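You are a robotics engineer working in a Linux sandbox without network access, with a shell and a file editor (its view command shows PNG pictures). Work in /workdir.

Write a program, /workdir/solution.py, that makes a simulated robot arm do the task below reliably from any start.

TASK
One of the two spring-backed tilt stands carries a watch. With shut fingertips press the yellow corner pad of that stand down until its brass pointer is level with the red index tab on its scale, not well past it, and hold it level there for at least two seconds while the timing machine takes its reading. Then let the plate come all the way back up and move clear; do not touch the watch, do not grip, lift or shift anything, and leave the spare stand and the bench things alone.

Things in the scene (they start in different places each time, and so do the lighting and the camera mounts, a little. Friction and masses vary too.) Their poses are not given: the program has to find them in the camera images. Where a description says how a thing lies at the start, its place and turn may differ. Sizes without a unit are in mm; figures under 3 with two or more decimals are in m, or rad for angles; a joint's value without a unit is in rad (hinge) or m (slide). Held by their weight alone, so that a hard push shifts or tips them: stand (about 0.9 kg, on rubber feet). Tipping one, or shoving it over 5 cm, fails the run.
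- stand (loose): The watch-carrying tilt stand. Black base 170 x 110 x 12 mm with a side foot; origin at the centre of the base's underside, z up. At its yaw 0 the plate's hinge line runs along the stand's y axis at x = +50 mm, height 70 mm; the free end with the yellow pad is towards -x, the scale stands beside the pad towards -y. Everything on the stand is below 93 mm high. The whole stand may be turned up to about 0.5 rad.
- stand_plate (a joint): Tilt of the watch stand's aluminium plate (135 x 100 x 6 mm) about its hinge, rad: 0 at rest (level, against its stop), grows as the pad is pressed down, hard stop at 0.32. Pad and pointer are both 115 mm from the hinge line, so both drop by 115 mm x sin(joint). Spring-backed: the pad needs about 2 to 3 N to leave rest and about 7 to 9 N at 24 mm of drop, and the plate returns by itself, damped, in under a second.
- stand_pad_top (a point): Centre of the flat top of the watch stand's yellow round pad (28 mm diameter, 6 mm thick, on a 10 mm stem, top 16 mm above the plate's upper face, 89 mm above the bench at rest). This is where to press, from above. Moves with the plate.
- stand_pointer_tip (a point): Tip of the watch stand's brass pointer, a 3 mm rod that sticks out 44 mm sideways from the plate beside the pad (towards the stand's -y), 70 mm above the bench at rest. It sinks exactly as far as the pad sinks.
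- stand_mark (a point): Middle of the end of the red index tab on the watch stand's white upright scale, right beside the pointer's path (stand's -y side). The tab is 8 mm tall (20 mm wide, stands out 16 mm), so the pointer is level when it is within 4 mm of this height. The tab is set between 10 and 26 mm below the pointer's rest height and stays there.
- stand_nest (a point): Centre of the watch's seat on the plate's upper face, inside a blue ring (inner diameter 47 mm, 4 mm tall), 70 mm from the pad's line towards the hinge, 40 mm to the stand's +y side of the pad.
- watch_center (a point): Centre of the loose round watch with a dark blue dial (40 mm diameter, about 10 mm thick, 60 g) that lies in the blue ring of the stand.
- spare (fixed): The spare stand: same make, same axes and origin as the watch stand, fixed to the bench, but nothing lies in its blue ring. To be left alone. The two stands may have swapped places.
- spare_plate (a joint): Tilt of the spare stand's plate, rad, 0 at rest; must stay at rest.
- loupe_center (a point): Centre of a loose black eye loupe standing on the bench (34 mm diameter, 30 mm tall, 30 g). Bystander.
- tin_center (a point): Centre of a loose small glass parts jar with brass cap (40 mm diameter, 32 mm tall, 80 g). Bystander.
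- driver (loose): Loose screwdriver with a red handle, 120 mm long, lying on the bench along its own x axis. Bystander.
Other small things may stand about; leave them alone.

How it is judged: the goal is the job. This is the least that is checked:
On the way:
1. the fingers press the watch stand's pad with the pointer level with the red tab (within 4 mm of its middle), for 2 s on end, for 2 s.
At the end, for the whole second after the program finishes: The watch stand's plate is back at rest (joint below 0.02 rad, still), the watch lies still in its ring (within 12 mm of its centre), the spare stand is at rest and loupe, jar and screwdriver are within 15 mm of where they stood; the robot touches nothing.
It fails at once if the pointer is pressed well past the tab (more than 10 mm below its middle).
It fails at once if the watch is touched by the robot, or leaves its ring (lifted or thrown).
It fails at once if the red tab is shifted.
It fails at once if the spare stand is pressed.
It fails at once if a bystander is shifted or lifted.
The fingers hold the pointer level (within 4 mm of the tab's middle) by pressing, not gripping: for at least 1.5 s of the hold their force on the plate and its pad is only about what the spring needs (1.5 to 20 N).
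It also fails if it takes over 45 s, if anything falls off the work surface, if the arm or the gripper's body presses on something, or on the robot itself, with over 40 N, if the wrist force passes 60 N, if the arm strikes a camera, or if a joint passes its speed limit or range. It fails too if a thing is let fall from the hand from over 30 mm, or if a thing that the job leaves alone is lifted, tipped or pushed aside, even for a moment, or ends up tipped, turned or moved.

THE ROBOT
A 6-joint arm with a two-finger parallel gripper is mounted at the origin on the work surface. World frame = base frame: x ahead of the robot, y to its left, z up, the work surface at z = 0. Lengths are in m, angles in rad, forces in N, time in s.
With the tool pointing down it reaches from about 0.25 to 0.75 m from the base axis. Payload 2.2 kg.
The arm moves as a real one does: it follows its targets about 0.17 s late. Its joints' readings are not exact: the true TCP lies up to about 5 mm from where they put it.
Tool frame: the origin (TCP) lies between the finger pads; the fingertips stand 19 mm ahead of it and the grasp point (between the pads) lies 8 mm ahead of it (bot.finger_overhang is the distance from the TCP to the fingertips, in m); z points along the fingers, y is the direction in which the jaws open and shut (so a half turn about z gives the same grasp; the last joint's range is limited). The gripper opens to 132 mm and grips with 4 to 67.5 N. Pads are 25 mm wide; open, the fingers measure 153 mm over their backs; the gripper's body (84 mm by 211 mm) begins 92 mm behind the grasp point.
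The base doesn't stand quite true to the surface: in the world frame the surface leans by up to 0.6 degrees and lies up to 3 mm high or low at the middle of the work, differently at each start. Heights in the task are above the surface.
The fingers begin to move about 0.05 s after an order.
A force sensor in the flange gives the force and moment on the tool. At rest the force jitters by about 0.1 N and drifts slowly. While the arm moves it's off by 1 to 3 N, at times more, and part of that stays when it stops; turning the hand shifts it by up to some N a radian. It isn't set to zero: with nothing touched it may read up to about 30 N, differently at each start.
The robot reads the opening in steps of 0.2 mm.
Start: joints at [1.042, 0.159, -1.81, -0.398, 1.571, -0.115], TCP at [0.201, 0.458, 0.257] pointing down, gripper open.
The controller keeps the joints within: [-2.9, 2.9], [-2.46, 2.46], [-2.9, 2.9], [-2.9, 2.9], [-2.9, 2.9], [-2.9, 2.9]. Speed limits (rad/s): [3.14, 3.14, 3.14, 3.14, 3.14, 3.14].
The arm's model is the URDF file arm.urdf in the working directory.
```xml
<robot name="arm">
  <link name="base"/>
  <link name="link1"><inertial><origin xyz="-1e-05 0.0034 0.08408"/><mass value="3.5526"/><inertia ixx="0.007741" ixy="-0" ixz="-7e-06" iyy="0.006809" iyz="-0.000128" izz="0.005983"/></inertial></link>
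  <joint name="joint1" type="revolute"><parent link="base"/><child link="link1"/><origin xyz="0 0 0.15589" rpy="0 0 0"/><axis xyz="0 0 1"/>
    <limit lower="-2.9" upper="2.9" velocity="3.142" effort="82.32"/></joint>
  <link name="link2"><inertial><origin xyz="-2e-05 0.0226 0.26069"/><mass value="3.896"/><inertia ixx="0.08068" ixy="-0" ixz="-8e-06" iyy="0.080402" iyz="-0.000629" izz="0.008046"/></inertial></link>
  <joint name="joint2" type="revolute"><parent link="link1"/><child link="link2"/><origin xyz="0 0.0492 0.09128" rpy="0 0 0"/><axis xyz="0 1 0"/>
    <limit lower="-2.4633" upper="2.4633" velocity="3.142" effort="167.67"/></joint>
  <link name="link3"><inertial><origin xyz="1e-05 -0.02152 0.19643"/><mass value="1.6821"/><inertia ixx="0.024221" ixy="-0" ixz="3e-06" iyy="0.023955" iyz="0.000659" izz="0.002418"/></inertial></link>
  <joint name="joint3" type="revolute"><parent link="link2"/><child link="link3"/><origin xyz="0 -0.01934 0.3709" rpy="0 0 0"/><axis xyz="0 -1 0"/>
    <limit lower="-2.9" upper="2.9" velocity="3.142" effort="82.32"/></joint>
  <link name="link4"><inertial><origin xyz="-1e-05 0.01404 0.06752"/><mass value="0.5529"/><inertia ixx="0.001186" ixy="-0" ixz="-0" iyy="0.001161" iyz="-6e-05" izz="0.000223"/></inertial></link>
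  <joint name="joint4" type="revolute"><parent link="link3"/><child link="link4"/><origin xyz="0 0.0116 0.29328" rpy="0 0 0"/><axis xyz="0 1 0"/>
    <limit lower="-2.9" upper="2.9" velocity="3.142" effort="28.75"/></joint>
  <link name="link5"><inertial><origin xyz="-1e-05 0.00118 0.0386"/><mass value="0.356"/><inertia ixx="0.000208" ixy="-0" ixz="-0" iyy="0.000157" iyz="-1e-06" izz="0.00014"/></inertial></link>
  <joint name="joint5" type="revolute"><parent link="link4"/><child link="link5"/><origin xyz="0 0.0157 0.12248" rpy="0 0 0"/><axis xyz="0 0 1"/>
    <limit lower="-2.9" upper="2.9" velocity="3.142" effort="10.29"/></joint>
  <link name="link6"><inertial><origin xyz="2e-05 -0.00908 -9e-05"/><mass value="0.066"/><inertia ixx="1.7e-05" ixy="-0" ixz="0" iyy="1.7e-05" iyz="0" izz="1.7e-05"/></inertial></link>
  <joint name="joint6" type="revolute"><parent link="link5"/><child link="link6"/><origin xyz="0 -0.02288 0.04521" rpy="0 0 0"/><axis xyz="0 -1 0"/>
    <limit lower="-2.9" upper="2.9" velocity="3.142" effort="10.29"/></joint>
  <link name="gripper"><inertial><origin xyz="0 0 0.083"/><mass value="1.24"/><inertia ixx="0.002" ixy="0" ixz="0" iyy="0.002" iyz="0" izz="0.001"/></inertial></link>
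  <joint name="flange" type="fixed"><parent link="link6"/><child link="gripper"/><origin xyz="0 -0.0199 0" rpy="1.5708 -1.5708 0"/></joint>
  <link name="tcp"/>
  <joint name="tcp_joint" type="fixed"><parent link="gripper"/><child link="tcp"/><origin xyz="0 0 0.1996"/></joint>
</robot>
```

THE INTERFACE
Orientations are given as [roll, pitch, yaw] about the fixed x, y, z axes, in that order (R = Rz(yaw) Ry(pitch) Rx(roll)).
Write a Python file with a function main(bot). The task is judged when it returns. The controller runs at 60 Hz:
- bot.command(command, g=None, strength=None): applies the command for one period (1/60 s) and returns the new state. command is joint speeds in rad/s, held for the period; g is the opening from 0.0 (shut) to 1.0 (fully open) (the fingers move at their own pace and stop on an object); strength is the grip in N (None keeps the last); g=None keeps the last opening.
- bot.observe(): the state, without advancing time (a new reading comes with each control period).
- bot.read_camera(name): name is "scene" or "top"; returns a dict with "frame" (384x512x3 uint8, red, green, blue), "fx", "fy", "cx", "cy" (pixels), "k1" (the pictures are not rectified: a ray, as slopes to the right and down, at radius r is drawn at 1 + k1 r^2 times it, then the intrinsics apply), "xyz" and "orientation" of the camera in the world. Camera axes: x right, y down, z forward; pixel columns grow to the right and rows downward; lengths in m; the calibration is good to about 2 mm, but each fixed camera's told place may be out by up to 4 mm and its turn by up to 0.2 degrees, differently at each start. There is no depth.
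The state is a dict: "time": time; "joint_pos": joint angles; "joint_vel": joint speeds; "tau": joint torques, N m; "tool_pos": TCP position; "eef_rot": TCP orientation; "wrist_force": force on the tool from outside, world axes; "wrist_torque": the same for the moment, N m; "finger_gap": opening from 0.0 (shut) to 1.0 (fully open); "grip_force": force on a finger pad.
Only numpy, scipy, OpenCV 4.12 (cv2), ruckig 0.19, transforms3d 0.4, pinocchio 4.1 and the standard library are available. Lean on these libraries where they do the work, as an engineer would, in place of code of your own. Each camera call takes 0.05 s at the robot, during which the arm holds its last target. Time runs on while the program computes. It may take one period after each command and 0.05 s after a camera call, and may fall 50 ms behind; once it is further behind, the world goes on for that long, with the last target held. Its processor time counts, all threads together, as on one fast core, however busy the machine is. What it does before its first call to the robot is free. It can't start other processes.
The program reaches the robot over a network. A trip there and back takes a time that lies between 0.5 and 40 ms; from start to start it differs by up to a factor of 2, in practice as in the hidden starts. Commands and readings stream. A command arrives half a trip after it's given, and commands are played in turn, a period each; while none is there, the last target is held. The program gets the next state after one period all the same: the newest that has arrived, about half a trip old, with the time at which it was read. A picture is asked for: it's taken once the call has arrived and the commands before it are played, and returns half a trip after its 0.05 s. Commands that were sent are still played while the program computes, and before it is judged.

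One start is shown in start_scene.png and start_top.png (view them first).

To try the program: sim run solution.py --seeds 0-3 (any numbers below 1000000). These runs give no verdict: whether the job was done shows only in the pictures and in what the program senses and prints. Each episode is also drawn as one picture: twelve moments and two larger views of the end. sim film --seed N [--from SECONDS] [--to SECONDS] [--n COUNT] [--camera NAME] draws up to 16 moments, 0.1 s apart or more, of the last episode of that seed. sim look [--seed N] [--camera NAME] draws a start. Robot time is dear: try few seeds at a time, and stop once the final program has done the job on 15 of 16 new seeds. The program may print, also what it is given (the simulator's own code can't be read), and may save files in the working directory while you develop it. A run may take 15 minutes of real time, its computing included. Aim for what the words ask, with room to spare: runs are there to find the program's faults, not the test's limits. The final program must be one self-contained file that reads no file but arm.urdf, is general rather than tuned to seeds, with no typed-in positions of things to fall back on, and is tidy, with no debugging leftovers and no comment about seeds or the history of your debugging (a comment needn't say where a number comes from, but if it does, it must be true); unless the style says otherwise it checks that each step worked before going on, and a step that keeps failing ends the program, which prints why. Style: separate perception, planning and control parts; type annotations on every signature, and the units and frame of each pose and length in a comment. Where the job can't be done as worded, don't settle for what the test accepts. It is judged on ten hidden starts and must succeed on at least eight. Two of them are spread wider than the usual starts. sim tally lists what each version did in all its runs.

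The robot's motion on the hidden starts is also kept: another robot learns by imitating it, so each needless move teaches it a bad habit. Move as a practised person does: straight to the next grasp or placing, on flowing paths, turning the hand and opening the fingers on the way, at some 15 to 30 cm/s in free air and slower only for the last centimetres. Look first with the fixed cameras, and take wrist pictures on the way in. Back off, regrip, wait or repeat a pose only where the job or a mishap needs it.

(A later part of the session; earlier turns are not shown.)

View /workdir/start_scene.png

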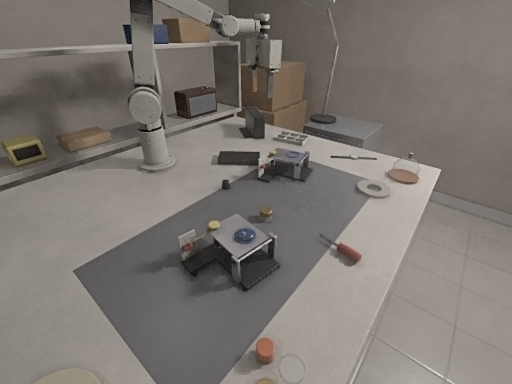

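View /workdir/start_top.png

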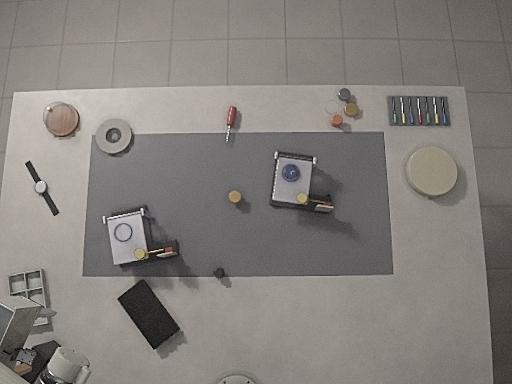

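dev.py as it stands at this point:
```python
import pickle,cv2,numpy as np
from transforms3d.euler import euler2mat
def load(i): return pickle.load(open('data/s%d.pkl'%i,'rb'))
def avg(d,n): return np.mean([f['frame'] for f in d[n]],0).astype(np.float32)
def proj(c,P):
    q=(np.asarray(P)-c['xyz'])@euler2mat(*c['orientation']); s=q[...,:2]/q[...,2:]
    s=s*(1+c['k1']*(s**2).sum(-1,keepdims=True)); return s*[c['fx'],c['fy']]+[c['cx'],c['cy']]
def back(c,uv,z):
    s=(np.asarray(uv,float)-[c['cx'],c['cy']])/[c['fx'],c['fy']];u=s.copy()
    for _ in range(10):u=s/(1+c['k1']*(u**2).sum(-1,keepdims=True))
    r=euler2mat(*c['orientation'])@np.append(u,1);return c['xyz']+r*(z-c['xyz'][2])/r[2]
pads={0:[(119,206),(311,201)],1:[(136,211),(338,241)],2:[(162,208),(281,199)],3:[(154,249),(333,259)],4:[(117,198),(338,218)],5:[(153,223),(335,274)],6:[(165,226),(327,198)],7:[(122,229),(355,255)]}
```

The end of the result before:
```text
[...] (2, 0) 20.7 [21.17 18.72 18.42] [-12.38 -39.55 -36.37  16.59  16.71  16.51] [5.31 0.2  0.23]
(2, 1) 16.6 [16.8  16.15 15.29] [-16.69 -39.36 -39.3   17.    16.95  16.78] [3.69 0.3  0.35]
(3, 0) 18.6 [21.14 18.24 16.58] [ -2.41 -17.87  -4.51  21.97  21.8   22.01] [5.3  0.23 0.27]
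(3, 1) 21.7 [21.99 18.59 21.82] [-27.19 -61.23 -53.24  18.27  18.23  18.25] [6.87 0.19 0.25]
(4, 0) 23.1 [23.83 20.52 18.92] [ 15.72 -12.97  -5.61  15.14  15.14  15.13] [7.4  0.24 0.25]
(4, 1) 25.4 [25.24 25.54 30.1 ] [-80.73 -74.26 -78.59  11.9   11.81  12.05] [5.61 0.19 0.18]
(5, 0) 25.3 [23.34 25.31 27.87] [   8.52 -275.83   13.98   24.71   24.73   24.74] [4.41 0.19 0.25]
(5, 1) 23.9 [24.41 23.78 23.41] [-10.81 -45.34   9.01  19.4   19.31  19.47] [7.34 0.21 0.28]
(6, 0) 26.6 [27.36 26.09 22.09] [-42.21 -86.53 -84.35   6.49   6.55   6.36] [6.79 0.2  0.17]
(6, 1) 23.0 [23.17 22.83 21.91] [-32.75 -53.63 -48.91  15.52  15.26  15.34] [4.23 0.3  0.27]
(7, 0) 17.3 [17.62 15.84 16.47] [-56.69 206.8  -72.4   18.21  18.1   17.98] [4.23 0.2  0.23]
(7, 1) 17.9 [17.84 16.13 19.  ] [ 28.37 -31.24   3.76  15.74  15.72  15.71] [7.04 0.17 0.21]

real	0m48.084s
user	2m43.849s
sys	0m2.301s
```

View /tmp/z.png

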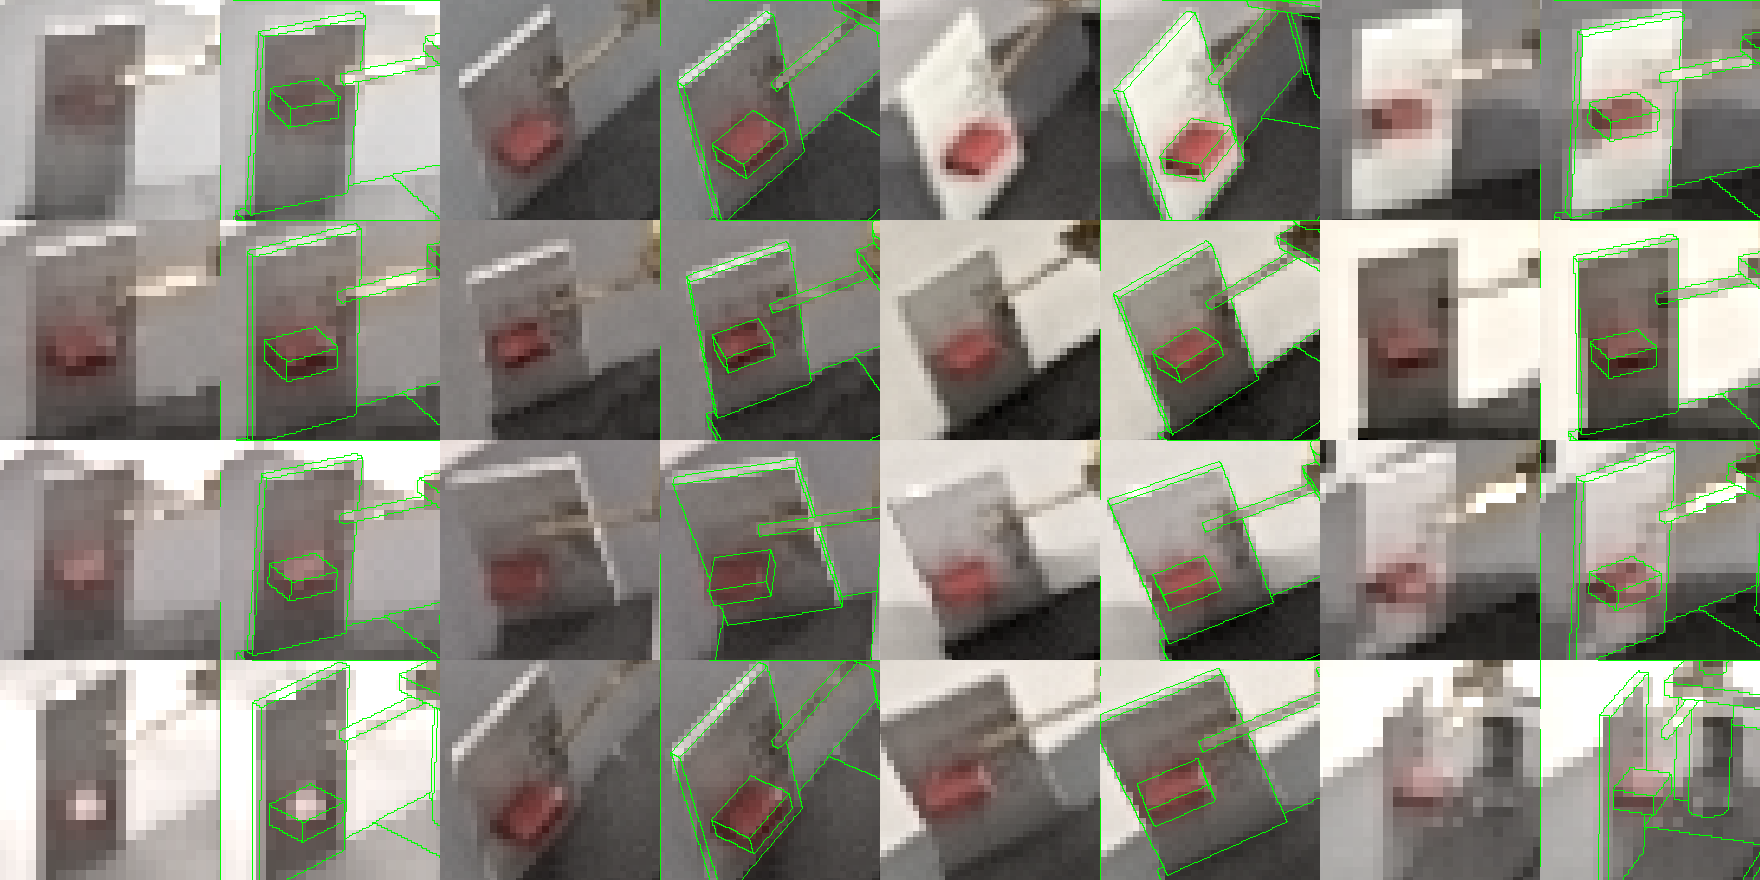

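```bash
cd /workdir; cat > solution.py <<'E'
"""Press the watch stand's pad until its pointer is level with the red tab, hold, and let go.

Perception fits a solid model of the stand to the two fixed cameras, which gives the pad's place
and the tab's depth. The press is measured from the height at which the fingers feel the pad, and
the plate's tilt is checked in the scene camera during the hold and after the release.

Frames
  world: the robot's base frame, z up.
  stand: origin at the centre of the base's underside, z up, hinge at +x, scale towards -y.
Units: m, rad, N and s, except for the stand's model and its fit, which are in mm and rad.
"""
from __future__ import annotations

from collections.abc import Iterator
from dataclasses import dataclass
from typing import Any

import cv2
import numpy as np
import pinocchio as pin
from ruckig import InputParameter, Ruckig, Trajectory
from scipy.interpolate import BPoly
from transforms3d.euler import euler2mat

Array = np.ndarray
MM = 1e-3  # m


class StepFailed(Exception):
    """A step did not work; the message says why."""


# ------------------------------------------------------------------------------------------------
# The stand's model: mm, stand frame, plate at rest. Sizes that the task does not give were
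# measured by fitting the model to camera pictures.
# ------------------------------------------------------------------------------------------------

HINGE = np.array([50.0, 0.0, 70.0])
PAD_TOP = np.array([-65.0, -32.3, 89.0])
NEST = PAD_TOP + [70.0, 40.0, -16.0]
PAD_RADIUS = 14.0
POINTER_ARM = 115.0  # from the hinge line to the pointer
TAB_DROP_RANGE = (10.0, 26.0)  # tab's middle below the pointer's rest height


@dataclass(frozen=True)
class Solid:
    """An upright convex prism; `corners` holds the lower ring, then the upper (mm, stand frame)."""

    name: str
    corners: Array
    on_plate: bool


def prism(name: str, outline: Array, z: tuple[float, float], on_plate: bool) -> Solid:
    return Solid(name, np.vstack([np.c_[outline, np.full(len(outline), h)] for h in z]), on_plate)


def box(name: str, x: tuple[float, float], y: tuple[float, float], z: tuple[float, float],
        on_plate: bool = False) -> Solid:
    outline = np.array([[x[0], y[0]], [x[1], y[0]], [x[1], y[1]], [x[0], y[1]]])
    return prism(name, outline, z, on_plate)


def disc(name: str, centre: Array, radius: float, z: tuple[float, float],
         on_plate: bool = False) -> Solid:
    angle = np.linspace(0.0, 2 * np.pi, 20, endpoint=False)
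    return prism(name, centre[:2] + radius * np.c_[np.cos(angle), np.sin(angle)], z, on_plate)


SOLIDS = (  # in drawing order: later ones hide earlier ones
    box("base", (-85, 85), (-55, 55), (2.6, 10.3)),
    box("foot", (-84.2, -34.2), (-125, -55), (2.6, 10.3)),
    box("stop", (-80.7, -71.7), (-28.3, -15.3), (12, 67)),
    disc("spring", PAD_TOP, 8, (12, 67)),
    box("far_post", (40.4, 60.5), (53, 59.2), (12, 79.8)),
    box("scale", (-81.3, -77.6), (-122, -79.3), (12, 87.8)),
    box("tab", (-77.2, -61.2), (-117.6, -97.6), (66, 74)),  # at zero drop
    box("pointer", (-66.3, -63.7), (-94.5, -50), (69.4, 72), True),
    box("plate", (-79.1, 50.9), (-50, 50), (67, 73), True),
    box("hinge", (50.9, 53.6), (-50, 50), (67, 76), True),
    disc("ring", NEST, 26.5, (73, 76.1), True),
    disc("seat", NEST, 22.3, (76, 76.1), True),
    disc("stem", PAD_TOP, 5, (73, 83), True),
    disc("pad", PAD_TOP, PAD_RADIUS, (83, 89), True),
    box("near_post", (40.4, 60.5), (-59.2, -53), (12, 79.8)),
)
ORDER = {solid.name: i for i, solid in enumerate(SOLIDS)}
LABELS = 1 + 3 * len(SOLIDS)  # the background, then each solid's top, flank and x face

# A stand's state is a vector: its origin (mm, world), its roll, pitch and yaw (rad, world), the
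# tab's drop (mm) and the plate's tilt (rad).
X, Y, Z, ROLL, PITCH, YAW, DROP, TILT = range(8)


def top_label(name: str) -> int:
    return 1 + 3 * ORDER[name]


def tilted(points: Array, tilt: float) -> Array:
    """Where points on the plate (mm, stand frame) go when it is pressed down by `tilt` (rad)."""
    return (points - HINGE) @ euler2mat(0.0, -tilt, 0.0).T + HINGE


def to_world(stand: Array, points: Array) -> Array:
    """Points in the stand frame (mm) as points in the world (m)."""
    return (points @ euler2mat(*stand[ROLL:YAW + 1]).T + stand[:3]) * MM


# ------------------------------------------------------------------------------------------------
# Perception
# ------------------------------------------------------------------------------------------------

SEARCH_X, SEARCH_Y = (0.15, 0.85), (-0.6, 0.6)  # m, world: the part of the bench searched
SEARCH_CELL = 3.0  # mm
MIN_STAND_SCORE = 4.0  # chroma levels
MIN_DIAL_BLUE = 9.0  # chroma levels
LUMA_BLUR, CHROMA_BLUR = 0.47, 1.86  # px, the cameras' own blur
MISFIT = (3.0, 0.35, 0.35)  # levels of Y, Cr, Cb at which a pixel's weight is halved
NOISE = (6.0, 2.8, 2.8)  # levels of Y, Cr, Cb, with room for the model's errors
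PROBE = np.array([0.7, 0.7, 0.7, 0.008, 0.008, 0.008, 0.7, 0.008])  # mm, rad: difference steps
CAMERA_ERROR = 3.0  # mm: spread of the shift that a camera's calibration gives the stand


@dataclass(frozen=True)
class Picture:
    """A YCrCb picture with its camera's calibration."""

    ycc: Array
    position: Array  # m, world
    rotation: Array  # camera axes in the world
    focal: Array  # px
    centre: Array  # px
    k1: float

    def project(self, points: Array) -> Array:
        """World points (m) as pixel columns and rows."""
        local = (points - self.position) @ self.rotation
        slope = local[..., :2] / local[..., 2:]
        return slope * (1 + self.k1 * (slope**2).sum(-1, keepdims=True)) * self.focal + self.centre


def take_picture(bot: Any, camera: str, count: int) -> Picture:
    """The mean of `count` frames of a fixed camera."""
    shots = [bot.read_camera(camera) for _ in range(count)]
    rgb = np.mean([shot["frame"] for shot in shots], axis=0, dtype=np.float32)
    told = shots[0]
    return Picture(cv2.cvtColor(rgb, cv2.COLOR_RGB2YCrCb), np.asarray(told["xyz"]),
                   euler2mat(*told["orientation"]), np.array([told["fx"], told["fy"]]),
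                   np.array([told["cx"], told["cy"]]), told["k1"])


def blur(image: Array, sigma: float) -> Array:
    return cv2.GaussianBlur(image, (0, 0), sigma)


def band_mean(plan: Array, inner: float, outer: float) -> Array:
    """The mean of a plan view over a ring (radii in mm) about each cell."""
    reach = int(outer / SEARCH_CELL) + 1
    radius = np.hypot(*np.mgrid[-reach:reach + 1, -reach:reach + 1]) * SEARCH_CELL
    kernel = ((radius >= inner) & (radius <= outer)).astype(np.float32)
    return cv2.filter2D(plan, -1, kernel / kernel.sum())


def find_watch_stand(top: Picture) -> Array:
    """A rough state of the stand that has a yellow pad, a brass pointer and a blue dial."""
    grid = np.stack(np.meshgrid(np.arange(*SEARCH_X, SEARCH_CELL * MM),
                                np.arange(*SEARCH_Y, SEARCH_CELL * MM),
                                [(PAD_TOP[2] + NEST[2]) / 2 * MM], indexing="ij"), -1)[:, :, 0]
    plan = cv2.remap(top.ycc, top.project(grid).astype(np.float32), None, cv2.INTER_LINEAR,
                     borderMode=cv2.BORDER_REPLICATE)
    _, red, blue = cv2.split(plan - cv2.blur(plan, (45, 45)))
    dial = band_mean(blue, 0, 12)
    marks = ((dial, (NEST - PAD_TOP)[:2]), (band_mean(red - blue, 0, 6), np.array([0.0, -45.0])))

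    best, stand = 0.0, np.zeros(8)
    for yaw in np.arange(-1.0, 1.01, 0.04):
        turn = euler2mat(0.0, 0.0, yaw)[:2, :2]
        score = np.maximum(-blue, 0)
        for response, offset in marks:
            row, column = turn @ offset / SEARCH_CELL
            shift = np.array([[1, 0, -column], [0, 1, -row]])
            score *= np.maximum(cv2.warpAffine(response, shift, response.shape[::-1]), 0)
        cell = np.unravel_index(score.argmax(), score.shape)
        nest = np.rint(cell + turn @ marks[0][1] / SEARCH_CELL).astype(int)
        if score[cell] > best and dial[tuple(nest)] > MIN_DIAL_BLUE:
            best = score[cell]
            stand[[X, Y]] = grid[cell][:2] / MM - turn @ PAD_TOP[:2]
            stand[YAW] = yaw
    if np.cbrt(best) < MIN_STAND_SCORE:
        raise StepFailed("no stand with a watch is seen in the top camera")
    stand[DROP] = np.mean(TAB_DROP_RANGE)
    return stand


class StandView:
    """The window of a picture that holds the stand, and the model drawn into that window.

    Each face of the model takes the colour that fits best, and only fine detail is compared, so
    that the lighting and the background need not be known.
    """

    def __init__(self, picture: Picture, stand: Array, fingers_on_pad: bool = False) -> None:
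        self.picture = picture
        outline = picture.project(to_world(stand, np.vstack([s.corners for s in SOLIDS])))
        self.corner = np.maximum(outline.min(0) - 8, 0).astype(int)  # px
        end = (outline.max(0) + 9).astype(int)
        self.channels = cv2.split(picture.ycc[self.corner[1]:end[1], self.corner[0]:end[0]])
        if min(end - self.corner) < 16 or not self.channels:
            raise StepFailed("the stand lies outside a camera's picture")
        self.shape = self.channels[0].shape
        pixel = np.linalg.norm(picture.position / MM - stand[:3]) / picture.focal[0]  # mm
        self.zoom = int(np.clip(round(pixel / 0.7), 3, 6))
        first_bin = np.arange(np.prod(self.shape)).reshape(self.shape) * LABELS
        self.first_bin = first_bin.repeat(self.zoom, 0).repeat(self.zoom, 1)
        self.usable = np.ones(self.shape, np.float32)
        if fingers_on_pad:
            fingers = disc("fingers", PAD_TOP, 26, (86, 200)).corners - [0, 0, stand[DROP]]
            pixels = np.rint(picture.project(to_world(stand, fingers)) - self.corner)
            cv2.fillConvexPoly(self.usable, cv2.convexHull(pixels.astype(np.int32)), 0.0)

    def draw(self, stand: Array) -> Array:
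        """The face label of each sub-pixel of the window."""
        eye = (self.picture.position / MM - stand[:3]) @ euler2mat(*stand[ROLL:YAW + 1])
        solids = list(SOLIDS)
        if eye[0] < SOLIDS[ORDER["scale"]].corners[:, 0].max():
            solids.insert(ORDER["pointer"], solids.pop(ORDER["scale"]))
        sizes = [len(s.corners) for s in solids]
        points = np.vstack([s.corners for s in solids])
        on_plate = np.repeat([s.on_plate for s in solids], sizes)
        points[on_plate] = tilted(points[on_plate], stand[TILT])
        points[np.repeat([s.name == "tab" for s in solids], sizes), 2] -= stand[DROP]
        pixels = (self.picture.project(to_world(stand, points)) - self.corner + 0.5) * self.zoom
        pixels = np.rint((pixels - 0.5) * 16).astype(np.int32)

        labels = np.zeros(self.first_bin.shape, np.uint8)
        for solid, corners in zip(solids, np.split(pixels, np.cumsum(sizes))):
            label = top_label(solid.name)
            cv2.fillConvexPoly(labels, cv2.convexHull(corners), label + 1, shift=4)
            if solid.name == "pointer":  # too thin to show separate faces
                continue
            if len(corners) == 8 and not solid.corners[0, 0] <= eye[0] <= solid.corners[1, 0]:
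                face = [1, 2, 6, 5] if eye[0] > solid.corners[1, 0] else [0, 3, 7, 4]
                cv2.fillConvexPoly(labels, corners[face], label + 2, shift=4)
            cv2.fillConvexPoly(labels, corners[len(corners) // 2:], label, shift=4)
        return labels

    def normal_equations(self, stand: Array, free: list[int], scale: float) -> tuple[Array, Array]:
        """Gauss-Newton matrix and right side for the `free` entries; `scale` is a blur in px."""
        bins = np.bincount((self.first_bin + self.draw(stand)).ravel(),
                           minlength=np.prod(self.shape) * LABELS)
        cover = bins.astype(np.float32).reshape(*self.shape, LABELS) / self.zoom**2
        mask = cv2.dilate((cover[..., 0] < 0.99).astype(np.uint8), np.ones((5, 5))) * self.usable
        mask *= np.clip(1 - 3 * blur(cover[..., top_label("seat")], 0.7), 0, 1)
        used = mask > 0
        probes = [[self.draw(stand + sign * PROBE * np.eye(8)[i]) for sign in (1, -1)] for i in free]

        matrix, right = np.zeros((len(free), len(free))), np.zeros(len(free))
        luma_faces, chroma_faces = (detail(blur(cover, sigma), channel, scale)[used].astype(float)
                                    for channel, sigma in enumerate((LUMA_BLUR, CHROMA_BLUR)))
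        for channel, image in enumerate(self.channels):
            faces = chroma_faces if channel else luma_faces
            seen = detail(image, channel, scale)[used]
            colours, weight, colour_matrix = fit_colours(faces, seen, mask, channel)
            palette = np.zeros(256, np.float32)
            palette[:LABELS] = colours
            change = np.dstack([cv2.resize(cv2.LUT(more, palette) - cv2.LUT(less, palette),
                                           self.shape[::-1], interpolation=cv2.INTER_AREA)
                                for more, less in probes])
            change = detail(blur(change, CHROMA_BLUR if channel else LUMA_BLUR), channel, scale)
            jacobian = change[used].reshape(-1, len(free)) / (2 * PROBE[free])
            weighted = jacobian.T * weight
            shared = weighted @ faces
            matrix += (weighted @ jacobian
                       - shared @ np.linalg.solve(colour_matrix, shared.T)) / NOISE[channel]**2
            right += weighted @ (seen - faces @ colours) / NOISE[channel]**2
        return matrix, right


def detail(image: Array, channel: int, scale: float) -> Array:
    """An image without its slow shading; luma (channel 0) is also blurred by `scale` px."""
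    if channel:
        return image - blur(image, 3.0)
    return blur(image, scale) - blur(image, max(1.6, 2.5 * scale))


def fit_colours(faces: Array, seen: Array, mask: Array, channel: int) -> tuple[Array, Array, Array]:
    """Robust fit of one level per face: the levels, the pixel weights and the normal matrix."""
    prior = 1e-4 * np.eye(LABELS)
    if channel:  # the faces of one solid share their hue, the tab's most of all
        ties = [1.0 if solid.name == "tab" else 0.01 for solid in SOLIDS]
        prior[1:, 1:] += np.kron(np.diag(ties), 3 * np.eye(3) - 1)
    used = mask > 0
    misfit = np.zeros_like(mask)
    for _ in range(3):
        weight = mask[used] / (1 + blur(misfit, 1.0)[used] / MISFIT[channel]**2)
        weighted = faces.T * weight
        matrix = weighted @ faces + prior
        colours = np.linalg.solve(matrix, weighted @ seen)
        misfit[used] = (seen - faces @ colours)**2
    return colours, weight, matrix


def fit_stand(top: Picture, scene: Picture, rough: Array) -> tuple[Array, Array]:
    """The stand's state in the world, and as the scene camera sees it through its own error."""
    views = [StandView(picture, rough) for picture in (top, scene)]
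    free = [X, Y, Z, ROLL, PITCH, YAW, DROP]
    # The unknowns are the free entries, then a shift (mm, world) for each camera.
    as_seen = np.zeros((2, 8, 13))
    as_seen[:, :7, :7] = np.eye(7)
    as_seen[0, :3, 7:10] = as_seen[1, :3, 10:13] = np.eye(3)
    expected = np.r_[rough[free], np.zeros(6)]
    trust = np.array([100, 100, 3, 0.005, 0.005, 1, 20] + [CAMERA_ERROR] * 6) ** -2.0

    unknowns = expected.copy()
    for scale in (1.6, 1.6, 1.2, 1.2, 0.8, 0.8, 0.6, 0.6, 0.6):
        matrix, right = np.diag(trust), trust * (expected - unknowns)
        for view, mapping in zip(views, as_seen):
            view_matrix, view_right = view.normal_equations(mapping @ unknowns, free, scale)
            matrix += mapping[free].T @ view_matrix @ mapping[free]
            right += mapping[free].T @ view_right
        unknowns += np.linalg.solve(matrix, right)

    spread = np.sqrt(np.linalg.inv(matrix)[DROP, DROP])  # mm
    drop = np.clip(unknowns[DROP], *TAB_DROP_RANGE)
    if spread > 3.0 or abs(drop - unknowns[DROP]) > 4.0 or abs(unknowns[7:]).max() > 12.0:
        raise StepFailed("the stand's model does not fit the pictures")
    unknowns[DROP] = drop
    return np.r_[unknowns[free], 0.0], as_seen[1] @ unknowns


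def locate_stand(bot: Any) -> tuple[Array, Array]:
    """Look with both cameras, again if need be; returns what `fit_stand` does."""
    for _ in range(3):
        top, scene = take_picture(bot, "top", 1), take_picture(bot, "scene", 2)
        try:
            return fit_stand(top, scene, find_watch_stand(top))
        except StepFailed as failure:
            reason = failure
    raise reason


def measure_drop(scene: Picture, stand: Array, expected: float, fingers_on_pad: bool) -> float:
    """How far the pointer is below its rest (mm), searching from `expected` (mm)."""
    view = StandView(scene, stand, fingers_on_pad)
    stand = stand.copy()
    stand[TILT] = np.arcsin(expected / POINTER_ARM)
    for scale in (1.6, 1.6, 1.2, 0.8, 0.6, 0.6):
        matrix, right = view.normal_equations(stand, [TILT], scale)
        stand[TILT] += right[0] / matrix[0, 0]
    return POINTER_ARM * np.sin(stand[TILT])


# ------------------------------------------------------------------------------------------------
# Planning: paths are of the point midway between the shut fingertips (m, world)
# ------------------------------------------------------------------------------------------------

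PERIOD = 1 / 60  # s
TRAVEL_SPEED, TOUCH_SPEED, RELEASE_SPEED = 0.28, 0.02, 0.04  # m/s
ACCELERATION, JERK = 0.5, 2.5  # m/s^2, m/s^3
SEARCH_HEIGHT = 0.016  # m: the pad is felt for from this far above its seen height to as far below
CLEAR_HEIGHT = 0.07  # m above the pad, at the end
UP = np.array([0.0, 0.0, 1.0])
# The flat fingertips cover the pad's rim on the hinge side. That rim is the pad's highest point as
# it tilts, so the lever arm is known even if the fingers land some mm off. mm, stand frame.
AIM = PAD_TOP + [7.0, 0.0, 0.0]
RIM = PAD_TOP + [PAD_RADIUS, 0.0, 0.0]


def travel(length: float, speed: float, start_speed: float = 0.0, end_speed: float = 0.0) -> Array:
    """Distance covered (m) after each period of a jerk-limited move; speeds in m/s."""
    request, trajectory = InputParameter(1), Trajectory(1)
    request.current_position, request.current_velocity = [0.0], [start_speed]
    request.target_position, request.target_velocity = [length], [end_speed]
    request.max_velocity = [speed]
    request.max_acceleration, request.max_jerk = [ACCELERATION], [JERK]
    Ruckig(1).calculate(request, trajectory)
    times = np.arange(1, np.ceil(trajectory.duration / PERIOD) + 1) * PERIOD
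    return np.array([trajectory.at_time(t)[0][0] for t in times])


def line(start: Array, end: Array, speed: float, start_speed: float = 0.0,
         end_speed: float = 0.0) -> Array:
    """One point per period on a straight move."""
    length = np.linalg.norm(end - start)
    return start + np.outer(travel(length, speed, start_speed, end_speed) / length, end - start)


def plan_approach(start: Array, start_yaw: float, stand: Array) -> Iterator[tuple[Array, float]]:
    """A point and a hand yaw (rad, world) per period, on a curve that ends sinking onto the pad."""
    end = to_world(stand, AIM) + SEARCH_HEIGHT * UP
    controls = [start, (start + end + 0.10 * UP) / 2, end + 0.10 * UP, end + 0.05 * UP, end]
    curve = BPoly(np.array(controls)[:, None], [0, 1])(np.linspace(0, 1, 2000))
    arc = np.r_[0, np.cumsum(np.linalg.norm(np.diff(curve, axis=0), axis=1))]
    distance = travel(arc[-1], TRAVEL_SPEED, end_speed=TOUCH_SPEED)
    points = np.column_stack([np.interp(distance, arc, axis) for axis in curve.T])
    share = np.minimum(distance / (arc[-1] - 0.02), 1.0)
    return zip(points, start_yaw + (stand[YAW] - start_yaw) * share**2 * (3 - 2 * share))


def press_offset(stand: Array, drop: float) -> Array:
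    """The fingertips' move (m, world) from first touch that sinks the pointer by `drop` (mm)."""
    return to_world(stand, tilted(RIM, np.arcsin(drop / POINTER_ARM))) - to_world(stand, RIM)


# ------------------------------------------------------------------------------------------------
# Control
# ------------------------------------------------------------------------------------------------

MAX_JOINT_SPEED = 2.0  # rad/s
MAX_FORCE = 25.0  # N of change at the wrist
TOUCH_FORCE = 1.5  # N
HOLD_TIME = 3.0  # s
SETTLE_TIME = 0.4  # s


class Arm:
    """Steers the shut fingertips, pointing down, by sending joint speeds."""

    def __init__(self, bot: Any, model: pin.Model) -> None:
        self.bot, self.model, self.data = bot, model, model.createData()
        self.frame = model.getFrameId("tcp")
        self.state = bot.observe()
        self.joints = np.array(self.state["joint_pos"])  # rad, as commanded
        self.target = self.tip  # m, world, as commanded
        self.yaw = float(self.state["eef_rot"][2])  # rad, world, as commanded
        self.free_force = np.array(self.state["wrist_force"])  # N, world, with nothing touched

    @property
    def tip(self) -> Array:
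        """The fingertips by the joints' readings (m, world)."""
        along_fingers = euler2mat(*self.state["eef_rot"])[:, 2]
        return self.state["tool_pos"] + self.bot.finger_overhang * along_fingers

    @property
    def force(self) -> Array:
        """The force on the tool (N, world)."""
        return self.state["wrist_force"] - self.free_force

    def step(self, point: Array, yaw: float | None = None) -> None:
        """Spend one period moving the target to `point` (m, world) and `yaw` (rad, world)."""
        self.target, self.yaw = point, self.yaw if yaw is None else yaw
        goal = pin.SE3(euler2mat(np.pi, 0.0, self.yaw), point + self.bot.finger_overhang * UP)
        joints = self.joints.copy()
        for _ in range(2):
            jacobian = pin.computeFrameJacobian(self.model, self.data, joints, self.frame)
            pose = pin.updateFramePlacement(self.model, self.data, self.frame)
            joints += np.linalg.solve(jacobian, pin.log6(pose.actInv(goal)).vector)
        speeds = (joints - self.joints) / PERIOD
        if abs(speeds).max() > MAX_JOINT_SPEED:
            raise StepFailed("the path leaves the arm's reach")
        self.joints = joints
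        self.state = self.bot.command(speeds, g=0.0)

    def follow(self, points: Array) -> None:
        for point in points:
            self.step(point)

    def wait(self, seconds: float) -> None:
        self.follow(np.tile(self.target, (round(seconds / PERIOD), 1)))


def feel_for_pad(arm: Arm) -> Array:
    """Sink until the pad pushes back; returns the fingertips at first touch (m, world)."""
    floor = arm.target[2] - 2 * SEARCH_HEIGHT
    tips, forces = [], []
    while arm.target[2] > floor:
        arm.step(arm.target - TOUCH_SPEED * PERIOD * UP)
        tips.append(arm.tip)
        forces.append(arm.force[2])
        if len(forces) >= 12:
            rise = np.array(forces) - np.median(forces[-12:-5])
            if rise[-2:].min() > TOUCH_FORCE:
                last_free = np.flatnonzero(rise < TOUCH_FORCE / 3)[-1]
                return np.r_[arm.target[:2], tips[last_free][2]]
    raise StepFailed("the pad was not felt where it was seen")


def main(bot: Any) -> None:
    cv2.setNumThreads(1)
    model = pin.buildModelFromUrdf("arm.urdf")
    stand, seen = locate_stand(bot)
    arm = Arm(bot, model)
    print('t', arm.state['time'], stand, seen)
    for point, yaw in plan_approach(arm.target, arm.yaw, stand):
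        arm.step(point, yaw)
    touch = feel_for_pad(arm)
    print('t', arm.state['time'], 'touch', touch - to_world(stand, AIM))
    arm.follow(line(arm.target, touch + press_offset(stand, stand[DROP]), TOUCH_SPEED, TOUCH_SPEED))
    arm.wait(SETTLE_TIME)
    print('t', arm.state['time'], 'err', arm.tip - arm.target, arm.force)
    print('drop', stand[DROP], measure_drop(take_picture(bot, 'scene', 2), seen, stand[DROP], True))
    arm.wait(2.0)
    arm.follow(line(arm.target, touch, RELEASE_SPEED, end_speed=RELEASE_SPEED))
    arm.follow(line(arm.target, touch + CLEAR_HEIGHT * UP, TRAVEL_SPEED, RELEASE_SPEED))
    arm.wait(SETTLE_TIME)
    print('rest', measure_drop(take_picture(bot, 'scene', 1), seen, 0, False))
E
cat > wrap.txt <<'E'

import pickle as _p
_main=main
class _Log:
    def __init__(s,b): s.b=b;s.finger_overhang=b.finger_overhang;s.L=[];s.P=[]
    def observe(s): return s.b.observe()
    def command(s,c,**k): r=s.b.command(c,**k);s.L.append((np.array(c),r));return r
    def read_camera(s,n): r=s.b.read_camera(n);s.P.append((n,len(s.L),r));return r
def main(bot):
    np.set_printoptions(precision=4,suppress=True,linewidth=200)
    l=_Log(bot)
    try: _main(l)
    finally:
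        tag='%d'%(l.P[0][2]['xyz'][0]*1e6);print('log',tag);_p.dump((l.L,l.P),open('data/r%s.pkl'%tag,'wb'))
E
cat > off.py <<'E'
import solution as S,time,pickle,numpy as np,cv2,sys
cv2.setNumThreads(1);np.set_printoptions(precision=2,suppress=True,linewidth=200)
class B:
    def __init__(s,d): s.d=d;s.k=0
    def read_camera(s,n): s.k+=1;return s.d[n][s.k%3]
if __name__=='__main__':
  for i in range(8):
    b=B(pickle.load(open('data/s%d.pkl'%i,'rb')));t=time.process_time();top,sc=S.take_picture(b,'top',1),S.take_picture(b,'scene',2)
    r=S.find_watch_stand(top);t1=time.process_time();st,seen=S.fit_stand(top,sc,r);t2=time.process_time()
    print(i,r[[0,1,5]],st,round(t1-t,2),round(t2-t1,2),S.measure_drop(sc,seen,0,False),S.measure_drop(sc,seen,8,True))
E
export OMP_NUM_THREADS=1 OPENBLAS_NUM_THREADS=1; python off.py; python -m cProfile -s tottime off.py | sed -n 9,32p
```

```text
0 [612.57 316.63  -0.48] [607.29 315.14   3.66   0.01   0.01  -0.49  10.     0.  ] 0.14 1.53 -0.3301910716754718 -0.4009831744947811
1 [ 471.74 -220.33    0.48] [ 469.32 -215.52   -1.53   -0.      0.01    0.45   22.82    0.  ] 0.12 1.83 -0.5232445386701156 7.924167420262332
2 [594.45 199.44  -0.4 ] [593.73 201.4    0.63  -0.    -0.01  -0.41  20.61   0.  ] 0.15 1.22 -0.3701026680530607 -0.5084726705282954
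3 [ 432.67 -221.15    0.12] [ 434.68 -211.84   -3.09   -0.     -0.01    0.08   19.9     0.  ] 0.17 1.38 0.33360971730714883 0.4232935741590138
4 [594.45 349.44  -0.4 ] [594.1  348.85   1.35  -0.01   0.01  -0.42  22.37   0.  ] 0.1 1.08 -0.3221210331646714 0.03523003010886567
5 [ 403.12 -260.26   -0.2 ] [ 406.93 -253.53   -1.57   -0.      0.     -0.21   23.07    0.  ] 0.1 1.17 0.1216170408504112 0.31332248409719715
6 [547.37 207.    -0.08] [550.49 207.14   1.66  -0.01   0.    -0.12  26.     0.  ] 0.16 1.09 0.0871275708975688 0.16352953629998684
7 [ 493.81 -320.08   -0.24] [ 499.84 -314.37   -1.13   -0.     -0.     -0.28   17.27    0.  ] 0.17 1.8 0.19063315105159365 1.2966667133254703
         1610539 function calls (1593328 primitive calls) in 19.561 seconds

   Ordered by: internal time

   ncalls  tottime  percall  cumtime  percall filename:lineno(function)
      720    4.301    0.006    4.898    0.007 solution.py:287(fit_colours)
     6240    4.195    0.001    4.195    0.001 {GaussianBlur}
      240    1.913    0.008   16.613    0.069 solution.py:248(normal_equations)
     6624    1.566    0.000    1.566    0.000 {LUT}
     2448    0.720    0.000    2.654    0.001 solution.py:222(draw)
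      816    0.694    0.001    0.694    0.001 {warpAffine}
    91141    0.588    0.000    0.588    0.000 {fillConvexPoly}
     3312    0.409    0.000    0.409    0.000 {resize}
     1920    0.407    0.000    3.375    0.002 solution.py:280(detail)
     6905    0.272    0.000    0.272    0.000 {method 'astype' of 'numpy.ndarray' objects}
    98/94    0.272    0.003    0.282    0.003 {built-in method _imp.create_dynamic}
     2952    0.256    0.000    0.407    0.000 _linalg.py:382(solve)
     2496    0.246    0.000    0.316    0.000 solution.py:136(project)
        8    0.209    0.026    1.101    0.138 solution.py:165(find_watch_stand)
      720    0.164    0.000    4.098    0.006 solution.py:259(<genexpr>)
    36728    0.139    0.000    0.139    0.000 {convexHull}
        8    0.129    0.016   11.606    1.451 solution.py:304(fit_stand)
      529    0.128    0.000    0.128    0.000 {built-in method marshal.loads}
     2448    0.121    0.000    0.249    0.000 _shape_base_impl.py:749(array_split)
```

```bash
cd /workdir; cat solution.py wrap.txt > t.py; sim run t.py --seeds 1-2 --film; ls pics
```

```text
seed 1: stopped at 0.61 s: the program stopped with an error, or used up its computing time (0.61 s, 0.42 s of it while the program computed)
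  peaks (forces smoothed over 0.04 s; joint_speed as a share of its limit): {'wrist_N': 0.02, 'joint_speed': 0.0}
  printed:
    Traceback (most recent call last):
      File "/workdir/t.py", line 509, in main
        try: _main(l)
             ~~~~~^^^
      File "/workdir/t.py", line 486, in main
        arm.step(point, yaw)
        ~~~~~~~~^^^^^^^^^^^^
      File "/workdir/t.py", line 451, in step
        raise StepFailed("the path leaves the arm's reach")
    program.StepFailed: the path leaves the arm's reach
    t 0.6083 [ 469.0381 -215.4342   -1.4916   -0.0026    0.0075    0.4491   22.8938    0.    ] [ 469.2435 -218.4184   -3.6504   -0.0026    0.0075    0.4491   22.8938    0.    ]
    log 349699
seed 2: stopped at 0.82 s: the program stopped with an error, or used up its computing time (0.82 s, 0.65 s of it while the program computed)
  peaks (forces smoothed over 0.04 s; joint_speed as a share of its limit): {'wrist_N': 0.18, 'joint_speed': 0.0}
  printed:
    Traceback (most recent call last):
      File "/workdir/t.py", line 509, in main
        try: _main(l)
             ~~~~~^^^
      File "/workdir/t.py", line 486, in main
        arm.step(point, yaw)
        ~~~~~~~~^^^^^^^^^^^^
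      File "/workdir/t.py", line 451, in step
        raise StepFailed("the path leaves the arm's reach")
    program.StepFailed: the path leaves the arm's reach
    t 0.8167 [593.7946 201.8631   0.1863   0.0011  -0.0053  -0.4079  20.7924   0.    ] [590.649  202.6277   0.6554   0.0011  -0.0053  -0.4079  20.7924   0.    ]
    log 347080
2 run
look_1.png
look_2.png
look_3.png
look_4.png
```

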